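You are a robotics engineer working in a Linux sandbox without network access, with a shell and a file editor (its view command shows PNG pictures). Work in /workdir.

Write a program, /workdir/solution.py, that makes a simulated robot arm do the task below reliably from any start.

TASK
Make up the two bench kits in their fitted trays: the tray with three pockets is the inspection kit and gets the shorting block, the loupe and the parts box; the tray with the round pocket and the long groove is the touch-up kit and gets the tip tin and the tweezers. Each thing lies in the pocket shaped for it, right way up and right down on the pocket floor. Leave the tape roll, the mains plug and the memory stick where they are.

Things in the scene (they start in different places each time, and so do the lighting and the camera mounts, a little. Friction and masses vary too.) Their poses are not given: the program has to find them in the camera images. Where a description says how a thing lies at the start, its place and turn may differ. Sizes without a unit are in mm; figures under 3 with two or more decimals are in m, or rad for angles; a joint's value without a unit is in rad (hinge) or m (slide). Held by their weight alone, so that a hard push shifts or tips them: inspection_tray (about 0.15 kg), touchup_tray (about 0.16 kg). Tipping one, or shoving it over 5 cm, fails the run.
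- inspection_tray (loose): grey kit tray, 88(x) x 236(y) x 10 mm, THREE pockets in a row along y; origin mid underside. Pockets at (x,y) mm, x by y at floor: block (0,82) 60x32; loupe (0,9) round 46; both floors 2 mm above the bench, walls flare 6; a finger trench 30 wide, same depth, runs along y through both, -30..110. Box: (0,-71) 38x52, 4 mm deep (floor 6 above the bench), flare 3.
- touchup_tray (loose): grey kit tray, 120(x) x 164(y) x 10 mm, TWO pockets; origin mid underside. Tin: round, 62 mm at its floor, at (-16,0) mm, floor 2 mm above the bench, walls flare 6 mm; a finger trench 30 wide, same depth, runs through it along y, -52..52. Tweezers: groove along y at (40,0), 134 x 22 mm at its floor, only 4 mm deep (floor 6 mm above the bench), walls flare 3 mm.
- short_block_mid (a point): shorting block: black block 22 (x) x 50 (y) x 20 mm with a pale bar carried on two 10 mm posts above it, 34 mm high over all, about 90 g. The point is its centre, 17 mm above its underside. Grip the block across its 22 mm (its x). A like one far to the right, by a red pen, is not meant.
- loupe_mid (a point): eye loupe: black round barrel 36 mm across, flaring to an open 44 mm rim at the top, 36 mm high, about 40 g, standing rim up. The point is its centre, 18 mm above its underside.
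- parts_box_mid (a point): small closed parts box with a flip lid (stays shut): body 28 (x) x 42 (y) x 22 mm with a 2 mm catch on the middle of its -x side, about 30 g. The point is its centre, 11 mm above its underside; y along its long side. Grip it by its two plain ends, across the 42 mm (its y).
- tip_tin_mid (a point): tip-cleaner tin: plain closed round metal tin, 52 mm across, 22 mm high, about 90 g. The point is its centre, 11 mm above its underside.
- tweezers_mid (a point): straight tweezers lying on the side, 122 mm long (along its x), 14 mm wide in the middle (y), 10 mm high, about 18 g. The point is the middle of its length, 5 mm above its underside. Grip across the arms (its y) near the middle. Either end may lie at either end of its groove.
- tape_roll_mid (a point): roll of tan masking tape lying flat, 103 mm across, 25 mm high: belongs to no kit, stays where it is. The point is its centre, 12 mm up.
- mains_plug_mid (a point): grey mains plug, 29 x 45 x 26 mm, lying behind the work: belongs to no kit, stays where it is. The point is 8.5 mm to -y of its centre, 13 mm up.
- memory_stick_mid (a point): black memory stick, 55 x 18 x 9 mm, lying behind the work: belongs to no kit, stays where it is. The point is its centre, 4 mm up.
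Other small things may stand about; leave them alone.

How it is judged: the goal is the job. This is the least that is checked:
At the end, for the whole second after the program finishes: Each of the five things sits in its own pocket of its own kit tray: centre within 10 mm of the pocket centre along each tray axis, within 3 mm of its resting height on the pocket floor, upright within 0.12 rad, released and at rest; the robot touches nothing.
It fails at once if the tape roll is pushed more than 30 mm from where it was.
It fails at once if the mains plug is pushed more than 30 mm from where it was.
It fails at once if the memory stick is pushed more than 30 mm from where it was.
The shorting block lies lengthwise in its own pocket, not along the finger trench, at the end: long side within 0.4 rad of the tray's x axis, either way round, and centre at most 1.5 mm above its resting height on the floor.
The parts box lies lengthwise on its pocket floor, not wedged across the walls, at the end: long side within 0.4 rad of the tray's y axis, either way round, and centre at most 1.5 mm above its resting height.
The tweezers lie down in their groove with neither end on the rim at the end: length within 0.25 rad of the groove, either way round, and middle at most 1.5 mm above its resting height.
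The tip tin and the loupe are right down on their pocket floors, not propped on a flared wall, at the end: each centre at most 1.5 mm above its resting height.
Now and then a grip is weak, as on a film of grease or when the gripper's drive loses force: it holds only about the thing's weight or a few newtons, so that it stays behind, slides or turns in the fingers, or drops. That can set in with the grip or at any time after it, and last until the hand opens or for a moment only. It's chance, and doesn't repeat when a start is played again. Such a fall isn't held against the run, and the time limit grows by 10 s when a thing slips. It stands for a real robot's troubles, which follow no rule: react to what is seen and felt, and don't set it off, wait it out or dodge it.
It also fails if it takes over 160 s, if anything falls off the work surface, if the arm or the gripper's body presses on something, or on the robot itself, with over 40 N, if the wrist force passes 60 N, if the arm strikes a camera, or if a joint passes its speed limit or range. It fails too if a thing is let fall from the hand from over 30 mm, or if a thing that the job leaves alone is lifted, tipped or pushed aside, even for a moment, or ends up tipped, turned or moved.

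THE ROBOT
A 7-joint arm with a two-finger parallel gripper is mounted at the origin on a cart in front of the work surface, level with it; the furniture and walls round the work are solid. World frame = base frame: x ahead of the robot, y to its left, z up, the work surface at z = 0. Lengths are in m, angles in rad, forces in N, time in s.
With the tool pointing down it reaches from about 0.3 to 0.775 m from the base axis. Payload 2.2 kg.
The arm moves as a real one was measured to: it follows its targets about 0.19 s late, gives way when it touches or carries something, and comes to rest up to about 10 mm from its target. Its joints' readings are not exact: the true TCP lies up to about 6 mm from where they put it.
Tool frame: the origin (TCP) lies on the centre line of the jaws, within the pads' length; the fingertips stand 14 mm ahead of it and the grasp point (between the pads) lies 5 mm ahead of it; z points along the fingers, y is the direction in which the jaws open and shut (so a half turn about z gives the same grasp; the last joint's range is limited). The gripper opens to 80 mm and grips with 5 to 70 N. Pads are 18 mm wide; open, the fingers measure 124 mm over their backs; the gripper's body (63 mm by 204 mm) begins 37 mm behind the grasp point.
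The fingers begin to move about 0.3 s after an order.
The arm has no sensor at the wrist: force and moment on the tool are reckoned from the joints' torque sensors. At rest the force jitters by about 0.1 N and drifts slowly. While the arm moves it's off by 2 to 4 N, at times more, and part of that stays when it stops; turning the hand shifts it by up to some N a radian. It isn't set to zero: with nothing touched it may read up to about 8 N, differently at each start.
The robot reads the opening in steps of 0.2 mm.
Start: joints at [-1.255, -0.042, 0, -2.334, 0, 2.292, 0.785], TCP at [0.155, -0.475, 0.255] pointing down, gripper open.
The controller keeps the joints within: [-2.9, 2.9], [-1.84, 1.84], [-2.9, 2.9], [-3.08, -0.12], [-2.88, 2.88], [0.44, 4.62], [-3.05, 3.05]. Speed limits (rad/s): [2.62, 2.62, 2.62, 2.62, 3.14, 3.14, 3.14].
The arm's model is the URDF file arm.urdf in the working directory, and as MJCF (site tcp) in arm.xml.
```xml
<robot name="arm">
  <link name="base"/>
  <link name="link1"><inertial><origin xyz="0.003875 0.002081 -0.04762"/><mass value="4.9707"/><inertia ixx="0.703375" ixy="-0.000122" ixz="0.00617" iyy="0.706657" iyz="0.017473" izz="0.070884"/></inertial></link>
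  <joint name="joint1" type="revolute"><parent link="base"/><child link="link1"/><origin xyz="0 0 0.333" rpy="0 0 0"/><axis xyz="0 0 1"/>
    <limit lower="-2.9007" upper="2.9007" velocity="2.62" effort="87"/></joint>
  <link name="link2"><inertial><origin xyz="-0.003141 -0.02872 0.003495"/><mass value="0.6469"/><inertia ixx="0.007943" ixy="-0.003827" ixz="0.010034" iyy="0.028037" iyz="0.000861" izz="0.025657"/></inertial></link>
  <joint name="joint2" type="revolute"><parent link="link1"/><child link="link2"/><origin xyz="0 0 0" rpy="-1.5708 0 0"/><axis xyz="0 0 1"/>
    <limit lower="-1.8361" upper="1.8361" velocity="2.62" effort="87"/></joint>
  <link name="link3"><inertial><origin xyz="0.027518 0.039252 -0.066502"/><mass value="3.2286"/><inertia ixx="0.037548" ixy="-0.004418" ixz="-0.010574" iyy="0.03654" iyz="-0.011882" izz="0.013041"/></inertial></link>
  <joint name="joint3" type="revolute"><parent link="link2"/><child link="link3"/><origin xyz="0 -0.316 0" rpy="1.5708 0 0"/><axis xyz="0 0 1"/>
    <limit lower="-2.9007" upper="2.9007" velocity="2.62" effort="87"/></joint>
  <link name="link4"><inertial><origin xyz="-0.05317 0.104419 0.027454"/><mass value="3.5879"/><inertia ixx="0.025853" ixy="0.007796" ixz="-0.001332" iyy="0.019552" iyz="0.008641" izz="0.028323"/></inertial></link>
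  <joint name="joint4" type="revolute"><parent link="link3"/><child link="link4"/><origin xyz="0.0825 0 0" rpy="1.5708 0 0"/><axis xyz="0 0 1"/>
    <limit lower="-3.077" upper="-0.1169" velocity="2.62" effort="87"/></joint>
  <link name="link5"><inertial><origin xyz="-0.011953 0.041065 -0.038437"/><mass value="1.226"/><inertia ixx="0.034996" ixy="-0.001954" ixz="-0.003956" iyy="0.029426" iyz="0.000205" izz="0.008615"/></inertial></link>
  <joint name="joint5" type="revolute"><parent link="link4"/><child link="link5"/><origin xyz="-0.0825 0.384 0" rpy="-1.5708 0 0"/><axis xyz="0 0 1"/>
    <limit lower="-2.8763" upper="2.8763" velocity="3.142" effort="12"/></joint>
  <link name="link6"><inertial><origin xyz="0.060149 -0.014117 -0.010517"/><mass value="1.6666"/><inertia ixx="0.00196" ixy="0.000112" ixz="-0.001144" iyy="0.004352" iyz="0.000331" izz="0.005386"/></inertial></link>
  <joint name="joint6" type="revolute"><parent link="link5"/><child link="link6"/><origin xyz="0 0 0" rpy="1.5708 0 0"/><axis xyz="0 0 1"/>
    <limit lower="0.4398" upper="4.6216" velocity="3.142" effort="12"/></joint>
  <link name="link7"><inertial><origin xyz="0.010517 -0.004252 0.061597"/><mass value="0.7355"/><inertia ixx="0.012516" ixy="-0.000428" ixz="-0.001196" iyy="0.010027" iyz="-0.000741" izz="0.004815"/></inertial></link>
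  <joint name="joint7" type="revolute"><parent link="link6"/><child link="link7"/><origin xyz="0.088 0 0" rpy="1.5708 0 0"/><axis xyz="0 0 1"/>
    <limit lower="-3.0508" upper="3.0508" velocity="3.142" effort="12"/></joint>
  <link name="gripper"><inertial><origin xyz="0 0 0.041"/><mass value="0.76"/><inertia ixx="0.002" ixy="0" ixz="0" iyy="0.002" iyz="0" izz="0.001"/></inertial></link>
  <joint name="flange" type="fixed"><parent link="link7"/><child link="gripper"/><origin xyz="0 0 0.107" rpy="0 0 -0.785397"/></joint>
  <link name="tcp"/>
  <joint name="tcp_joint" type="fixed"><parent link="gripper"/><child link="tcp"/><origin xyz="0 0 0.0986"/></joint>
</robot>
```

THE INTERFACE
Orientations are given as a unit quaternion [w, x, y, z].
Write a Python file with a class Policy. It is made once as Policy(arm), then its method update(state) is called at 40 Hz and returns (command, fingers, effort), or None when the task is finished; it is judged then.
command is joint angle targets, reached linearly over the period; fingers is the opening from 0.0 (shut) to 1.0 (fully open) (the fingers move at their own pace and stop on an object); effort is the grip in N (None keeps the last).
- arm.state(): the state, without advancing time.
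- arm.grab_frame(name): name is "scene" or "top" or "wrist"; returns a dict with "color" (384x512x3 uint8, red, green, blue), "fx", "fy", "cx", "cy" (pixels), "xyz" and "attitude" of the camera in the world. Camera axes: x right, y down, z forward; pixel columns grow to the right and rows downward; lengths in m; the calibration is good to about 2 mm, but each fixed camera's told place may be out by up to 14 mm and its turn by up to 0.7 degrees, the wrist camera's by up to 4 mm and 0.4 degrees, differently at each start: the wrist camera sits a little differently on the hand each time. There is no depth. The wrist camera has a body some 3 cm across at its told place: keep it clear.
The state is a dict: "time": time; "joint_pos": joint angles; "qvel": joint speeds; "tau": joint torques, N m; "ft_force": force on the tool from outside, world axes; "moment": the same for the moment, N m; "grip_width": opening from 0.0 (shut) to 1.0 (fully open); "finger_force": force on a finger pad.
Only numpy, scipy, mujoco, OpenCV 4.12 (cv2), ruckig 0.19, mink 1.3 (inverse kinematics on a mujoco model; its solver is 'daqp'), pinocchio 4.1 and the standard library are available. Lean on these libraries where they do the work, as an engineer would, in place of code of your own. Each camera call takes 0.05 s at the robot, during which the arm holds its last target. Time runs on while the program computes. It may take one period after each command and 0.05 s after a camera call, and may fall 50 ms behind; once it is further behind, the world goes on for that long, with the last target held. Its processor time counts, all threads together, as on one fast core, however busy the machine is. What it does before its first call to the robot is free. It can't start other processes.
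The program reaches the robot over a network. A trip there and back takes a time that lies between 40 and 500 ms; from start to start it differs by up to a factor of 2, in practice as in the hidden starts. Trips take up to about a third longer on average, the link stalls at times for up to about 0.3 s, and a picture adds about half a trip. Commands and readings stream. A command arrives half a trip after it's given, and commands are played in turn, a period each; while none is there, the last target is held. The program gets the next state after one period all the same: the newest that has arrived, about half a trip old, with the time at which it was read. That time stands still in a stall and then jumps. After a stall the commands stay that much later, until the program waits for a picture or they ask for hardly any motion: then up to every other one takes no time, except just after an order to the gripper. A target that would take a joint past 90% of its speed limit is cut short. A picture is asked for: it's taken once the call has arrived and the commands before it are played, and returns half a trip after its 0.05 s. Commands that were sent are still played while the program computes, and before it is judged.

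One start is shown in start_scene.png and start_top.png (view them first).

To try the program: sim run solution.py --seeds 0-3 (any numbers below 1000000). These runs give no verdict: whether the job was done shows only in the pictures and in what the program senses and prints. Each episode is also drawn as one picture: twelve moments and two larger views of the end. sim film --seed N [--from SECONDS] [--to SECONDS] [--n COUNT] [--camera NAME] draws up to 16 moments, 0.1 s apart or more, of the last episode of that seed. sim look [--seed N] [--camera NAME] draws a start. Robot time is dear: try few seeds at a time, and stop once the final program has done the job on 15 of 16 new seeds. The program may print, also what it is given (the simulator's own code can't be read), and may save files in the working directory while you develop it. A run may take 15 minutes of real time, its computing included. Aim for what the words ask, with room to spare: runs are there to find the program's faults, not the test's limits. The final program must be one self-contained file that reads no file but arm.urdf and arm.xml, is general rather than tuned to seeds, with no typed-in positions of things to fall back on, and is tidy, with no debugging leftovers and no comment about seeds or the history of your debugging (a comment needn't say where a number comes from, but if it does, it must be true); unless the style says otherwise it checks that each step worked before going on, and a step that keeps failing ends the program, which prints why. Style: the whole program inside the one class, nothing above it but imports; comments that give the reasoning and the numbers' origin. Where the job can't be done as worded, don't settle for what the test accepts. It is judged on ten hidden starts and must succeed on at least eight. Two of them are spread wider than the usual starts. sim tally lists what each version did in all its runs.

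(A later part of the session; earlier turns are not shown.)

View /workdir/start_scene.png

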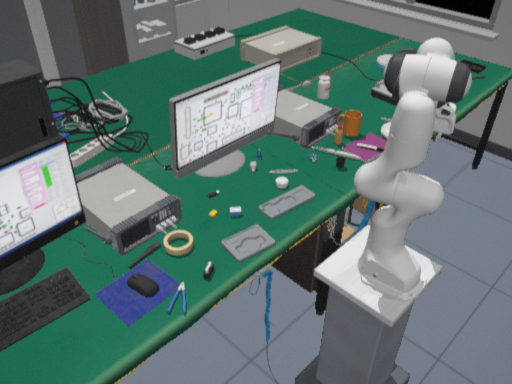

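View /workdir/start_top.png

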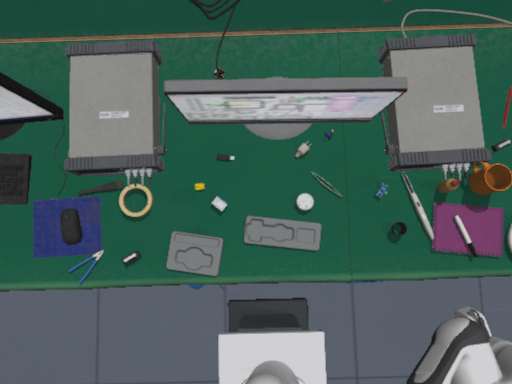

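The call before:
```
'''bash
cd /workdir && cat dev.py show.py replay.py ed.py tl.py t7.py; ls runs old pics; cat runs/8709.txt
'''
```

```text
import sys;sys.path.insert(0,'/workdir')
import solution,pickle,os,cv2,numpy as np,time
np.set_printoptions(precision=1,suppress=True,linewidth=200)
class Policy(solution.Policy):
    def __init__(s,arm):
        super().__init__(arm);s.log=[];s.fits=[];s.frs=[];s.txt=[]
    def note(s,*a):s.txt.append(f"{s.state['time']:6.1f} "+' '.join(str(x) for x in a))
    def say(s,t):super().say(t);s.note('>>',t)
    def grab(s,c):
        f=super().grab(c);s.frs.append(dict(f,name=c,st=s.state,pose={k:v.copy() for k,v in s.pose.items()},held=s.held and dict(vars(s.held))));return f
    def fit(s,view,shape,pose,*a):
        p,q=super().fit(view,shape,pose,*a);n=[k for k,v in s.shapes.items() if v is shape] or ['fingers']
        s.fits.append((len(s.frs)-1,n[0],s.contour(view,shape,s.frame(p),4)[1],q));s.note('  fit',len(s.frs)-1,n[0],p*1e3,round(q,2),'d',(p-pose)*1e3);return p,q
    def seated(s,n):
        r=super().seated(n);l=s.as_pose(np.linalg.inv(s.pocket(n))@s.frame(s.pose[n]))
        if abs(l[:2]).max()<.04:s.note('POCKET',n,l*1e3,r)
        return r
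    def pick(s,n,g):
        s.note('PICK',n,round(g.cost,1),s.grip_debug*1e3,round(g.opening*1e3));r=yield from super().pick(n,g)
        s.note(' picked',r,round(s.state['grip_width']*80,1),round(s.state['finger_force'],1),'err',(s.hand()[:3,3]-s.target[:3])*1e3,s.held and s.held.inside*1e3);return r
    def let_go(s):
        s.note(' letgo err',(s.hand()[:3,3]-s.target[:3])*1e3,'F',s.state['ft_force'],round(s.state['grip_width']*80,1),round(s.state['finger_force'],1));yield from super().let_go()
    def update(s,st):
        try:o=super().update(st)
        except Exception:
            s.save();raise
        if o is None:s.save()
        else:
            s.log.append((st,o,s.target.copy(),s.held and s.held.name))
            if st['time']>158 and not hasattr(s,'saved'):s.save()
        return o
    def save(s):
        s.saved=1;d='/workdir/runs/';os.makedirs(d,exist_ok=True)
        g=lambda im:cv2.resize(im,(128,96),interpolation=cv2.INTER_AREA).astype('f4')
        key='%04d'%(int(abs(s.frs[0]['xyz']).sum()*1e6)%10000)
        pickle.dump((s.log,s.frs,s.fits,s.txt,s.mount,s.told_mount),open(d+key+'.pkl','wb'));open(d+key+'.txt','w').write('\n'.join(s.txt)+'\n');print('log',key,'delay',round(np.median(s.delays),2))
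import pickle,sys,cv2,numpy as np
log,frs,fits,txt,*_=pickle.load(open(f'runs/{sys.argv[1]}.pkl','rb'))
idx=[int(a) for a in sys.argv[2:]] or list(range(3,len(frs)));ims=[]
for i in idx:
    im=frs[i]['color'][...,::-1].copy()
    for k,n,uv,q in fits:
        if k==i:
            for u in uv:cv2.circle(im,(int(round(u[0])),int(round(u[1]))),0,(0,0,255) if q>.55 else (0,255,255),-1)
    cv2.putText(im,f"{i} t={frs[i]['st']['time']:.1f}",(5,15),0,.5,(0,255,255));ims.append(im)
w=4 if len(ims)>9 else 3 if len(ims)>4 else 2
while len(ims)%w:ims.append(0*im)
cv2.imwrite('m.png',np.vstack([np.hstack(ims[r:r+w]) for r in range(0,len(ims),w)]))
import pickle,sys,glob,numpy as np,cv2,time
from solution import Policy
from types import SimpleNamespace as N
np.set_printoptions(precision=1,suppress=True,linewidth=200)
names=sys.argv[2].split(',');ims=[]
for fn in sorted(glob.glob(sys.argv[1])):
    log,frs,fits,txt,mount,told=pickle.load(open(fn,'rb'))
    for i,n in sorted({(k,n) for k,n,_,_ in fits if n in names}):
        f=frs[i];p=Policy(None);p.state=f['st'];p.mount=mount;p.told_mount=told;p.pose={k:v.copy() for k,v in f['pose'].items()};p.clutter=np.zeros(p.plan_xy.shape[:2],'u1');p.grab=lambda c:f
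        p.bench_z=np.mean([p.pose[t][2] for t in p.TRAYS]);t=time.process_time()
        if f['held']:
            p.held=N(**{'skew':-.3*(n=='box'),**f['held']});R=[];of=p.fit
            def fit(v,sh,*a):
                r=of(v,sh,*a)
                if sh is p.shapes[n]:R.append((r[1],r[0],v))
                return r
            p.fit=fit;i0=p.held.inside.copy();p.check_in_hand(n);q,pose,v=max(R,key=lambda r:r[0]);print(fn[-8:-4],i,n,'held',round(q,2),(pose-i0)*1e3,(p.held.inside-i0)*1e3,round(time.process_time()-t,2))
        else:
            v=p.look(n);pose,q=p.find(v,n);p.pose[n]=pose;l=p.as_pose(np.linalg.inv(p.pocket(n))@p.frame(pose))
            print(fn[-8:-4],i,n,round(q,2),(l*1e3,p.seated(n)) if abs(l[:2]).max()<.04 else pose*1e3,round(time.process_time()-t,2))
        im=f['color'][...,::-1].copy()
        if len(sys.argv)>3:im=(v.tones[...,:1].repeat(3,2)*255).astype('u1')
        for u in p.contour(v,p.shapes[n],p.frame(pose),4)[1]:cv2.circle(im,(int(round(u[0])),int(round(u[1]))),0,(0,0,255),-1)
        cv2.putText(im,f"{fn[-8:-4]} {i} {q:.2f}",(5,15),0,.5,(0,255,255));ims.append(im[:,56:456]) if .28<q and q<float(__import__("os").environ.get("Q",2)) else 0
while len(ims)%5:ims.append(0*im[:,56:456])
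cv2.imwrite('m.png',np.vstack([np.hstack(ims[r:r+5]) for r in range(0,min(len(ims),25),5)]))
s=open('solution.py').read()
def cut(a,b,new):
    global s
    i=s.index(a);j=s.index(b,i);s=s[:i]+new+s[j:]
def rep(a,b):
    global s
    assert a in s,a
    s=s.replace(a,b)
def save():open('solution.py','w').write(s)
import pickle,sys,numpy as np
from solution import Policy
np.set_printoptions(precision=1,suppress=True,linewidth=200)
log=pickle.load(open(f'runs/{sys.argv[1]}.pkl','rb'))[0];p=Policy(None)
for st,o,t,h in log[::int(sys.argv[4]) if len(sys.argv)>4 else 4]:
    if float(sys.argv[2])<st['time']<float(sys.argv[3]):
        p.state=st;H=p.as_pose(p.hand());print(round(st['time'],2),t*1e3,(H-t)[:4]*1e3,'w',round(st['grip_width']*80,1),round(o[1]*80),'ff',round(st['finger_force'],1),st['ft_force'],h)
import pickle,time,numpy as np,cv2
from solution import Policy
np.set_printoptions(precision=3,suppress=True,linewidth=200)
fr=pickle.load(open('looks/frames.pkl','rb'));R=np.load('looks/R.npy');ims=[];ways=[];P=[]
names=['inspection','touchup','block','loupe','box','tin','tweezers']
for s,f in enumerate(fr):
    f['xyz']=f['xyz']-[.004,.002,0]
    p=Policy(None);t=time.process_time();top=p.view_of(f);F=p.plan_features(top)
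    p.pose={n:p.match(F,n)[0] for n in names}
    for k,n in enumerate(names):
        if np.linalg.norm(p.pose[n][:2]-R[s,k,2:4])>.015:print('DIFF',s,n)
    for n in p.TRAYS:p.pose[n]=p.tray_in_top_view(top,n);ways.append(p.way_debug[0]/p.way_debug[1])
    p.map_clutter(top);t1=time.process_time()-t;p.target=np.r_[.5,0,.1,0,0,0]
    for n in p.THINGS:
        t=time.process_time();g=p.plan_grip(n)
        if g.cost>1:print(s,n,p.pose[n][:2],round(g.cost,1),p.grip_debug,round(time.process_time()-t,2))
    P.append((p.pose,p.clutter))
    if s<20:ims.append(np.dstack([(v<=0)*255 for v in p.obstacles().values()])[::-1,::-1].astype('u1'))
print(t1,np.sort(ways)[:10]);pickle.dump(P,open('looks/P.pkl','wb'))
cv2.imwrite('m.png',np.vstack([np.hstack(ims[3*r:3*r+3]) for r in range(6)]))
old:
1194.pkl
2311.pkl
2570.pkl
4573.pkl
6547.pkl
9932.pkl

pics:
film_10_0.png
film_10_1.png
film_10_2.png
film_10_3.png
film_14_2.png
film_14_3.png
film_14_4.png
film_14_5.png
film_18_4.png
film_18_5.png
film_18_6.png
film_18_7.png
film_1_0.png
film_2_0.png
film_3_0.png
film_4_0.png
film_5_0.png
film_6_1.png
look_1.png
look_10.png
look_11.png
look_12.png
look_13.png
look_14.png
look_15.png
look_16.png
look_17.png
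look_18.png
look_19.png
look_2.png
look_20.png
look_21.png
look_22.png
look_23.png
look_24.png
look_25.png
look_26.png
look_27.png
look_28.png
look_29.png
look_3.png
look_30.png
look_31.png
look_32.png
look_33.png
look_34.png
look_35.png
look_36.png
look_37.png
look_38.png
look_39.png
look_4.png
look_40.png
look_41.png
look_42.png
look_43.png
look_44.png
look_45.png
look_46.png
look_47.png
look_48.png
look_49.png
look_5.png
look_50.png
look_51.png
look_52.png
look_53.png
look_54.png
look_55.png
look_56.png
look_57.png
look_58.png
look_59.png
look_6.png
look_60.png
look_61.png
look_62.png
look_63.png
look_64.png
look_65.png
look_66.png
look_67.png
look_68.png
look_69.png
look_7.png
look_70.png
look_71.png
look_72.png
look_73.png
look_74.png
look_75.png
look_76.png
look_77.png
look_78.png
look_79.png
look_8.png
look_80.png
look_81.png
look_9.png

runs:
4573.pkl
4573.txt
5368.pkl
5368.txt
6547.pkl
6547.txt
8709.pkl
8709.txt
   0.3   fit 1 inspection [467.1 130.6   0.  -23.1   0.    0. ] 1.0 d [  1.1   2.6   0.  -23.1   0.    0. ]
   0.3   fit 1 touchup [ 436.  -145.6    0.   -83.2    0.     0. ] 1.0 d [ 0.  -1.6  0.  21.5  0.   0. ]
   3.3   fit 2 fingers [-6.6 -6.6 -5.5  3.2  0.3  0. ] 0.49 d [-0.6 -0.6 -0.5  3.2  0.3  0. ]
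   3.3   fit 2 fingers [-3.8 -4.4 -1.9  3.2  0.4  0. ] 0.56 d [0.2 0.6 0.6 3.2 0.4 0. ]
   3.3   fit 2 fingers [-3.7  0.6 -1.8  2.   0.5  0. ] 0.58 d [-0.7  0.6 -1.8  2.   0.5  0. ]
   3.3   fit 2 fingers [-0.4 -1.9  2.3  3.1  0.5  0. ] 0.68 d [-0.4  0.1 -0.2  3.1  0.5  0. ]
   3.3   fit 2 fingers [-0.4 -1.9  2.4  3.2  0.5  0. ] 0.67 d [-2.4 -1.9 -2.6  3.2  0.5  0. ]
   3.7   fit 3 touchup [ 440.4 -142.7    4.1  -41.4    0.     0. ] 1.0 d [ 1.3 -0.2  4.1 11.9  0.   0. ]
   5.6   fit 4 fingers [-6.5 -6.6 -5.4  4.5  0.5  0. ] 0.6 d [-0.5 -0.6 -0.4  4.5  0.5  0. ]
   5.6   fit 4 fingers [-3.7 -4.4 -1.9  4.2  0.5  0. ] 0.65 d [0.3 0.6 0.6 4.2 0.5 0. ]
   5.6   fit 4 fingers [-0.4 -1.8  2.3  4.   0.9  0. ] 0.86 d [0.6 0.2 2.3 4.  0.9 0. ]
   5.6   fit 4 fingers [-0.4 -1.8  2.4  3.9  0.9  0. ] 0.86 d [-0.4  0.2 -0.1  3.9  0.9  0. ]
   5.6   fit 4 fingers [ 2.9 -4.6  5.8 -3.1 -0.8  0. ] 0.58 d [ 0.9 -0.6  0.8 -3.1 -0.8  0. ]
   6.0   fit 5 inspection [474.1 136.3   2.2 -26.6   0.    0. ] 1.0 d [ 1.  -0.3  2.2 -3.5  0.   0. ]
   8.4   fit 6 tweezers [ 629.3 -266.     3.1 1445.8    0.     0. ] 0.54 d [  0.4  -0.5  -0.  -20.3   0.    0. ]
   8.4   fit 6 tweezers [ 629.7 -266.1    3.1 1465.7    0.     0. ] 0.6 d [-1.2 -0.6 -0.  -0.3  0.   0. ]
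   8.4   fit 6 tweezers [ 629.  -266.5    3.  4614.5    0.     0. ] 1.0 d [ 0.1 -0.9 -0.2  6.8  0.   0. ]
   8.4   fit 6 tweezers [ 630.8 -266.6    3.  4616.     0.     0. ] 0.55 d [-0.  -1.  -0.1  8.4  0.   0. ]
   8.4 PICK tweezers 0.0 [3141.6    0.     0.     0.     9.    39.3   40.3 1000. ] 32
  12.5  picked True 12.6 24.9 err [0.7 0.2 0.4] [  -0.2    0.    -3.9 3141.6    0.    -1. ]
  14.9   fit 7 touchup [ 439.9 -142.3    4.   -42.7    0.     0. ] 0.67 d [-0.5  0.5 -0.1 -1.3  0.   0. ]
  14.9   fit 7 touchup [ 439.9 -142.3    4.   -42.5    0.     0. ] 0.67 d [-1.4 -0.5 -0.1 -1.2  0.   0. ]
  14.9   fit 7 tweezers [  -0.5    0.2   -4.  3142.2    0.    -0.8] 0.68 d [-0.3  0.2 -0.   0.6  0.   0.2]
  14.9   fit 7 tweezers [  -5.2   -0.    -3.9 3153.4    0.    -1.9] 0.76 d [-0.  -0.   0.1 11.8  0.  -0.9]
  14.9 >> the tweezers has shifted in the fingers
  16.9  letgo err [ 0.3 -0.   0.4] F [-4.3 -1.8  0.4] 12.6 24.9
  19.1   fit 8 touchup [ 440.  -142.3    3.9  -44.7    0.     0. ] 0.71 d [ 0.1 -0.1 -0.1 -2.1  0.   0. ]
  19.1   fit 8 touchup [ 440.  -142.3    3.9  -44.6    0.     0. ] 0.72 d [-0.9  0.9 -0.1 -1.9  0.   0. ]
  19.1   fit 8 tweezers [  480.   -139.2     6.6 -1603.9     0.      0. ] 0.92 d [-0.1 -1.2 -4.9  9.2  0.   0. ]
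  19.1   fit 8 tweezers [  480.   -142.9     2.7 -1606.1     0.      0. ] 0.92 d [-0.2  1.1 -8.9  7.   0.   0. ]
  19.1   fit 8 tweezers [ 479.5 -133.1    9.7 1565.7    0.     0. ] 0.73 d [-0.6 -1.1 -1.8 -5.6  0.   0. ]
  19.1   fit 8 tweezers [ 479.4 -133.1    9.4 1563.7   -8.8   12.7] 0.75 d [-0.1  0.  -0.3 -2.  -8.8 12.7]
  19.1   fit 8 tweezers [ 479.1 -151.3   10.7 1518.5    0.     0. ] 0.56 d [ -1.   -7.2  -0.8 -10.    0.    0. ]
  19.1   fit 8 tweezers [ 479.  -152.5    9.9 1516.2   17.1   14.3] 0.63 d [-0.1 -1.2 -0.8 -2.3 17.1 14.3]
  19.1 POCKET tweezers [    4.9     0.2    -3.3 -3129.9    -0.      0. ] True
  19.1 >> tweezers seated
  21.5   fit 9 box [  362.1  -357.9     2.7 -1037.8     0.      0. ] 0.83 d [ 1.1  0.3 -0.4  9.4  0.   0. ]
  21.5   fit 9 box [  362.1  -357.9     2.7 -1038.      0.      0. ] 0.84 d [-2.9  0.3 -0.4  9.2  0.   0. ]
  21.5   fit 9 box [ 361.9 -357.4    2.8 2105.4    0.     0. ] 0.93 d [ 0.8  0.8 -0.3 11.   0.   0. ]
  21.5   fit 9 box [ 361.9 -357.4    2.8 2105.5    0.     0. ] 0.93 d [-3.2  0.8 -0.3 11.1  0.   0. ]
  21.5 PICK box 0.0 [   0.     0.     0.     0.     9.    61.5  192.8 1000. ] 60
  25.5  picked True 42.2 25.0 err [-0.   0.3  0.5] [-0.2  0.  -8.5 -0.  -0.  -1. ]
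  28.8   fit 10 inspection [471.6 134.6   2.2 -26.1   0.    0. ] 1.0 d [-2.6 -1.7  0.1  0.6  0.   0. ]
  28.8   fit 10 box [-0.5 -0.1 -8.7 -2.3  0.  23.8] 0.93 d [-0.3 -0.1 -0.2 -2.3  0.  24.9]
  30.3  letgo err [0.7 0.6 2. ] F [-1.4 -0.9  3.2] 42.2 25.0
  32.4   fit 11 inspection [472.1 134.3   2.1 -26.1   0.    0. ] 1.0 d [ 0.5 -0.3 -0.1 -0.   0.   0. ]
  32.4   fit 11 box [ 470.7   64.     8.1 3116.2    0.     0. ] 0.74 d [ 0.2 -0.2 -0.7 -4.2  0.   0. ]
  32.4   fit 11 box [ 471.8   64.     7.6 3116.5   -3.9  -36.5] 0.75 d [  1.1  -0.1  -0.5   0.3  -3.9 -36.5]
  32.4   fit 11 box [ 470.7   64.     8.1 3116.2    0.     0. ] 0.74 d [ 0.2 -0.2 -0.7 -4.2  0.   0. ]
  32.4   fit 11 box [ 471.8   64.     7.6 3116.5   -3.9  -36.5] 0.75 d [  1.1  -0.1  -0.5   0.3  -3.9 -36.5]
  32.4   fit 11 box [ 471.1   64.     7.2 6256.3    0.     0. ] 0.82 d [ 0.7 -0.2 -1.6 -5.7  0.   0. ]
  32.4   fit 11 box [ 471.1   64.     7.2 6256.3    0.     0. ] 0.82 d [ 0.7 -0.2 -1.6 -5.7  0.   0. ]
  32.4 POCKET box [ 0.9  0.7 -0.9 -0.8 -0.   0. ] True
  32.4 >> box seated
  34.9   fit 12 block [  571.9    96.1     3.  -1513.7     0.      0. ] 0.89 d [ -0.6   1.1  -0.1 -42.9   0.    0. ]
  34.9   fit 12 block [  571.9    96.1     3.  -1514.1     0.      0. ] 0.89 d [-0.6 -0.9 -0.1 56.7  0.   0. ]
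  34.9 PICK block 0.0 [3141.6    0.     0.     0.     9.    18.4  125.  1000. ] 40
  38.8  picked True 21.7 25.0 err [ 0.6  0.7 -0.3] [  -0.7    0.    -8.7 3141.6    0.    -0.2]
  41.4   fit 13 inspection [474.9 135.7   2.4 -27.9   0.    0. ] 1.0 d [ 2.8  1.4  0.3 -1.8  0.   0. ]
  41.4   fit 13 block [  -2.5    0.1   -9.5 3138.1    0.    31.4] 1.0 d [-1.8  0.1 -0.8 -3.5  0.  31.5]
  43.8  letgo err [-0.2 -0.2  0.6] F [-0.7  0.7  1.2] 21.7 25.0
  45.8   fit 14 inspection [475.5 135.6   2.5 -28.    0.    0. ] 1.0 d [ 0.6 -0.1  0.  -0.2  0.   0. ]
  45.8   fit 14 block [473.8 217.5   4.3 -28.2   0.    0. ] 0.72 d [ 0.9  0.1 -1.1 -0.2  0.   0. ]
  45.8   fit 14 block [475.3 217.5   4.2 -28.7   1.2 -64.9] 0.75 d [  1.4   0.   -0.1  -0.6   1.2 -64.9]
  45.8   fit 14 block [479.4 217.3   2.7 -27.    0.    0. ] 0.86 d [ 2.5 -0.1 -2.6  0.9  0.   0. ]
  45.8 POCKET block [ 1.6 -0.2 -1.7  1.  -0.   0. ] True
  45.8 >> block seated
  47.9   fit 15 loupe [  410.5   456.6     2.6 -1570.8     0.      0. ] 1.0 d [ 1.2 -0.9 -0.5  0.   0.   0. ]
  47.9   fit 15 loupe [  410.5   456.6     2.6 -1570.8     0.      0. ] 1.0 d [ 3.2 -0.9 -0.5  0.   0.   0. ]
  47.9 PICK loupe 0.0 [3927.     0.     0.     0.     9.    16.8   20.2 1000. ] 61
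  50.9  picked True 35.9 24.6 err [ 0.7 -0.2  1.7] [  0.6   0.  -10.7   0.    0.   -0.1]
  53.9   fit 16 inspection [474.  134.9   2.  -26.4   0.    0. ] 0.98 d [-1.5 -0.7 -0.5  1.6  0.   0. ]
  53.9   fit 16 loupe [  0.8   0.2 -10.7   0.    0.   -1.1] 1.0 d [ 0.2  0.2 -0.1  0.   0.  -1. ]
  56.2  letgo err [ 0.4 -0.1  1.7] F [-2.   0.3  2.9] 35.9 25.0
  58.2   fit 17 inspection [474.1 135.    2.  -27.    0.    0. ] 0.99 d [ 0.1  0.1  0.  -0.6  0.   0. ]
  58.2   fit 17 loupe [ 475.1  142.2    3.6 3115.     0.     0. ] 1.0 d [ 0.5  0.4 -0.6  0.   0.   0. ]
  58.2   fit 17 loupe [ 475.1  142.2    3.6 3115.     0.     0. ] 1.0 d [ 0.5 -1.6 -0.5  0.   0.   0. ]
  58.2 POCKET loupe [    0.8    -1.7    -0.4 -3141.2    -0.      0. ] True
  58.2 >> loupe seated
  60.1   fit 18 tin [  663.    261.6     2.9 -1570.8     0.      0. ] 0.81 d [-0.1 -0.6 -0.3  0.   0.   0. ]
  60.1   fit 18 tin [  663.    261.6     2.9 -1570.8     0.      0. ] 0.81 d [ 1.9 -0.6 -0.2  0.   0.   0. ]
  60.1 PICK tin 5.1 [   0.    -0.     0.     0.     9.    25.8    4.4 1000. ] 70
  69.6  picked True 51.4 25.0 err [ 0.8 -0.7  0.6] [ -0.6  -0.  -10.6   0.   -0.   -0.4]
  72.9   fit 19 touchup [ 440.2 -140.8    1.9  -43.9    0.     0. ] 1.0 d [ 0.2  1.5 -2.   0.9  0.   0. ]
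  72.9   fit 19 tin [  1.1  -0.2 -10.    0.    0.   -3.2] 0.4 d [ 1.8 -0.2  0.6  0.   0.  -2.7]
  72.9   fit 19 tin [ -1.8   0.3 -11.1   0.    0.   -4.3] 0.2 d [ 3.9  0.3 -0.6  0.   0.  -3.9]
  72.9   fit 19 tin [ 1.6 -0.2 -9.5  0.   0.  -6.9] 0.4 d [-2.8 -0.2  1.   0.   0.  -6.4]
  72.9   fit 19 tin [-12.9   0.   -9.9   0.    0.   -2.8] 0.21 d [-2.3  0.   0.6  0.   0.  -2.4]
  72.9   fit 19 tin [ 11.8  -0.2 -11.3   0.    0.    0.5] 0.18 d [ 2.5 -0.2 -0.7  0.   0.   0.9]
  72.9   fit 19 tin [   6.5   -0.1  -11.7    0.     0.  -242.7] 0.21 d [ 2.7 -0.1 -1.1  0.   0.   7.8]
  72.9   fit 19 tin [ -7.4  -0.   -9.5   0.    0.  245.1] 0.33 d [-2.3 -0.   1.   0.   0.  -4.4]
  72.9   fit 19 tin [   9.2   -0.2  -10.9    0.     0.  -498.8] 0.09 d [ 1.3 -0.2 -0.4  0.   0.   1.6]
  72.9   fit 19 tin [-14.6   0.3  -8.8   0.    0.  495. ] 0.36 d [-5.4  0.3  1.7  0.   0.  -4.5]
  72.9 >> can't make out the tin in the fingers (match 0.40)
  75.9  letgo err [ 1.1 -0.2  1.5] F [-5.3  4.3  0.7] 51.4 25.0
  77.8   fit 20 touchup [ 440.5 -140.9    1.7  -45.1    0.     0. ] 1.0 d [ 0.2 -0.2 -0.2 -1.3  0.   0. ]
  77.8   fit 20 tin [ 427.6 -140.5    5.5  -44.1    0.     0. ] 0.78 d [ 0.2 -0.2  1.5  0.   0.   0. ]
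  77.8   fit 20 tin [ 427.6 -140.5    5.5  -44.1    2.    -0.7] 0.78 d [ 0.1  0.   0.1  0.   2.  -0.7]
  77.8   fit 20 tin [ 427.6 -140.5    5.4  -44.1    0.     0. ] 0.78 d [ 2.2 -0.2  1.5  0.   0.   0. ]
  77.8   fit 20 tin [ 427.6 -140.5    5.5  -44.1    2.3   -0.8] 0.77 d [ 0.1  0.   0.1  0.   2.3 -0.8]
  77.8 POCKET tin [ 3.1 -0.1  1.7  1.1 -0.   0. ] True
  77.8 >> tin seated
  79.3   fit 21 touchup [ 440.9 -140.6    1.9  -45.1    0.     0. ] 1.0 d [0.4 0.4 0.1 0.1 0.  0. ]
  79.3   fit 21 tweezers [  480.6  -136.4     7.1 -1606.9     0.      0. ] 0.93 d [ 0.6  0.8  0.4 -3.   0.   0. ]
  79.3   fit 21 tweezers [  480.9  -137.9     2.1 -1608.5     0.      0. ] 0.88 d [ 0.8  1.3 -4.5 -4.6  0.   0. ]
  79.3   fit 21 tweezers [ 481.7 -135.2    7.6 1516.2    0.     0. ] 0.76 d [ -0.4  -0.    1.  -21.5   0.    0. ]
  79.3   fit 21 tweezers [ 481.6 -135.1    7.4 1506.9   -2.5   -5.4] 0.74 d [-0.1  0.2 -0.2 -9.2 -2.5 -5.4]
  79.3   fit 21 tweezers [ 479.6 -135.8    5.5 1560.9    0.     0. ] 0.68 d [-0.4  3.4 -1.1 23.2  0.   0. ]
  79.3   fit 21 tweezers [ 479.6 -135.3    7.1 1566.3    2.9   -8.1] 0.68 d [-0.   0.5  1.6  5.3  2.9 -8.1]
  79.3 POCKET tweezers [    6.      0.5    -0.8 -3132.6    -0.      0. ] False
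  79.3   fit 21 touchup [ 440.9 -140.6    1.9  -45.1    0.     0. ] 1.0 d [0. 0. 0. 0. 0. 0.]
  79.3   fit 21 tin [ 427.5 -140.     5.9  -44.1    0.     0. ] 0.69 d [-0.   0.5  0.4  0.   0.   0. ]
  79.3   fit 21 tin [ 426.3 -140.     4.7  -44.1    4.8   45.2] 0.77 d [-1.2 -0.  -1.1  0.   4.8 45.2]
  79.3   fit 21 tin [ 427.5 -140.     5.9  -44.1    0.     0. ] 0.69 d [-0.   0.5  0.4  0.   0.   0. ]
  79.3   fit 21 tin [ 426.3 -140.     4.7  -44.1    4.8   45.2] 0.77 d [-1.2 -0.  -1.1  0.   4.8 45.2]
  79.3 POCKET tin [ 2.7 -0.   2.   1.  -0.   0. ] True
  81.7   fit 22 inspection [474.1 136.8   2.2 -26.5   0.    0. ] 1.0 d [0.  1.8 0.2 0.4 0.  0. ]
  81.7   fit 22 box [ 471.7   65.3    7.  6244.5    0.     0. ] 0.95 d [  0.6  -0.7  -0.3 -11.8   0.    0. ]
  81.7   fit 22 box [ 471.7   65.3    6.9 6244.6    0.     0. ] 0.95 d [  0.6   1.3  -0.3 -11.7   0.    0. ]
  81.7   fit 22 box [ 472.2   65.6    7.7 9395.4    0.     0. ] 0.79 d [-0.9 -0.4  0.5 -2.5  0.   0. ]
  81.7   fit 22 box [ 472.2   65.5    7.7 9396.9   -5.4    0.4] 0.78 d [-0.  -0.1 -0.   1.5 -5.4  0.4]
  81.7   fit 22 box [ 472.2   65.6    7.7 9395.4    0.     0. ] 0.78 d [ 1.1  1.6  0.5 -2.5  0.   0. ]
  81.7   fit 22 box [ 472.2   65.5    7.8 9395.6   -4.8    1.3] 0.78 d [-0.  -0.1  0.   0.2 -4.8  1.3]
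  81.7 POCKET box [ -0.5  -0.6  -1.3 -12.   -0.    0. ] True
  81.7   fit 22 inspection [474.1 136.8   2.3 -26.5   0.    0. ] 1.0 d [ 0.  0.  0. -0.  0.  0.]
  81.7   fit 22 block [476.1 218.8   4.  -25.5   0.    0. ] 0.96 d [ 0.7 -0.5  0.9  1.6  0.   0. ]
  81.7   fit 22 block [476.2 218.8   4.1 -25.4   0.    0. ] 0.96 d [-3.2  1.5  0.9  1.6  0.   0. ]
  81.7 POCKET block [-0.1  0.  -0.3  1.1 -0.   0. ] True
  81.7   fit 22 inspection [474.1 136.8   2.3 -26.6   0.    0. ] 1.0 d [ 0. -0.  0. -0.  0.  0.]
  81.7   fit 22 loupe [ 471.4  144.2    2.1 3115.     0.     0. ] 0.58 d [-1.6 -0.1 -1.5  0.   0.   0. ]
  81.7   fit 22 loupe [ 472.8  145.4   -1.5 3115.    54.4  -41.2] 0.9 d [  1.4   1.3  -3.6   0.   54.4 -41.2]
  81.7   fit 22 loupe [ 473.9  143.7    3.6 3115.     0.     0. ] 1.0 d [-1.1  1.5  0.   0.   0.   0. ]
  81.7 POCKET loupe [  -0.3   -2.1   -0.6 3141.5   -0.     0. ] True
  84.3   fit 23 touchup [ 440.1 -142.1    1.9  -45.1    0.     0. ] 1.0 d [-0.8 -1.5 -0.  -0.1  0.   0. ]
  84.3   fit 23 tweezers [  480.   -137.9     7.2 -1606.2     0.      0. ] 0.72 d [1.5 0.4 0.1 0.7 0.  0. ]
  84.3   fit 23 tweezers [  480.   -138.      7.2 -1607.9     3.8     2.7] 0.72 d [ 0.  -0.1  0.  -1.7  3.8  2.7]
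  84.3   fit 23 tweezers [  480.   -137.9     7.2 -1606.2     0.      0. ] 0.72 d [-0.5 -1.6  0.1  0.7  0.   0. ]
  84.3   fit 23 tweezers [  480.   -138.      7.2 -1608.      4.      2.7] 0.72 d [ 0.  -0.1  0.  -1.8  4.   2.7]
  84.3   fit 23 tweezers [ 478.7 -135.5    4.8 1526.9    0.     0. ] 0.57 d [ 0.1  0.9 -2.3 -7.9  0.   0. ]
  84.3   fit 23 tweezers [ 478.2 -135.3    4.2 1522.2    0.    21.2] 0.59 d [-0.5  0.2 -0.6 -4.7  0.  21.2]
  84.3   fit 23 tweezers [ 480.  -136.4    6.9 1539.5    0.     0. ] 0.66 d [-0.6 -0.  -0.2  4.8  0.   0. ]
  84.3   fit 23 tweezers [ 480.  -136.6    6.9 1530.9   14.3   -8.8] 0.64 d [ 0.  -0.2 -0.  -8.7 14.3 -8.8]
  84.3 POCKET tweezers [    6.      0.3    -0.7 -3131.9    -0.      0. ] False
  84.3 >> giving up: no room for the hand at the tweezers
```

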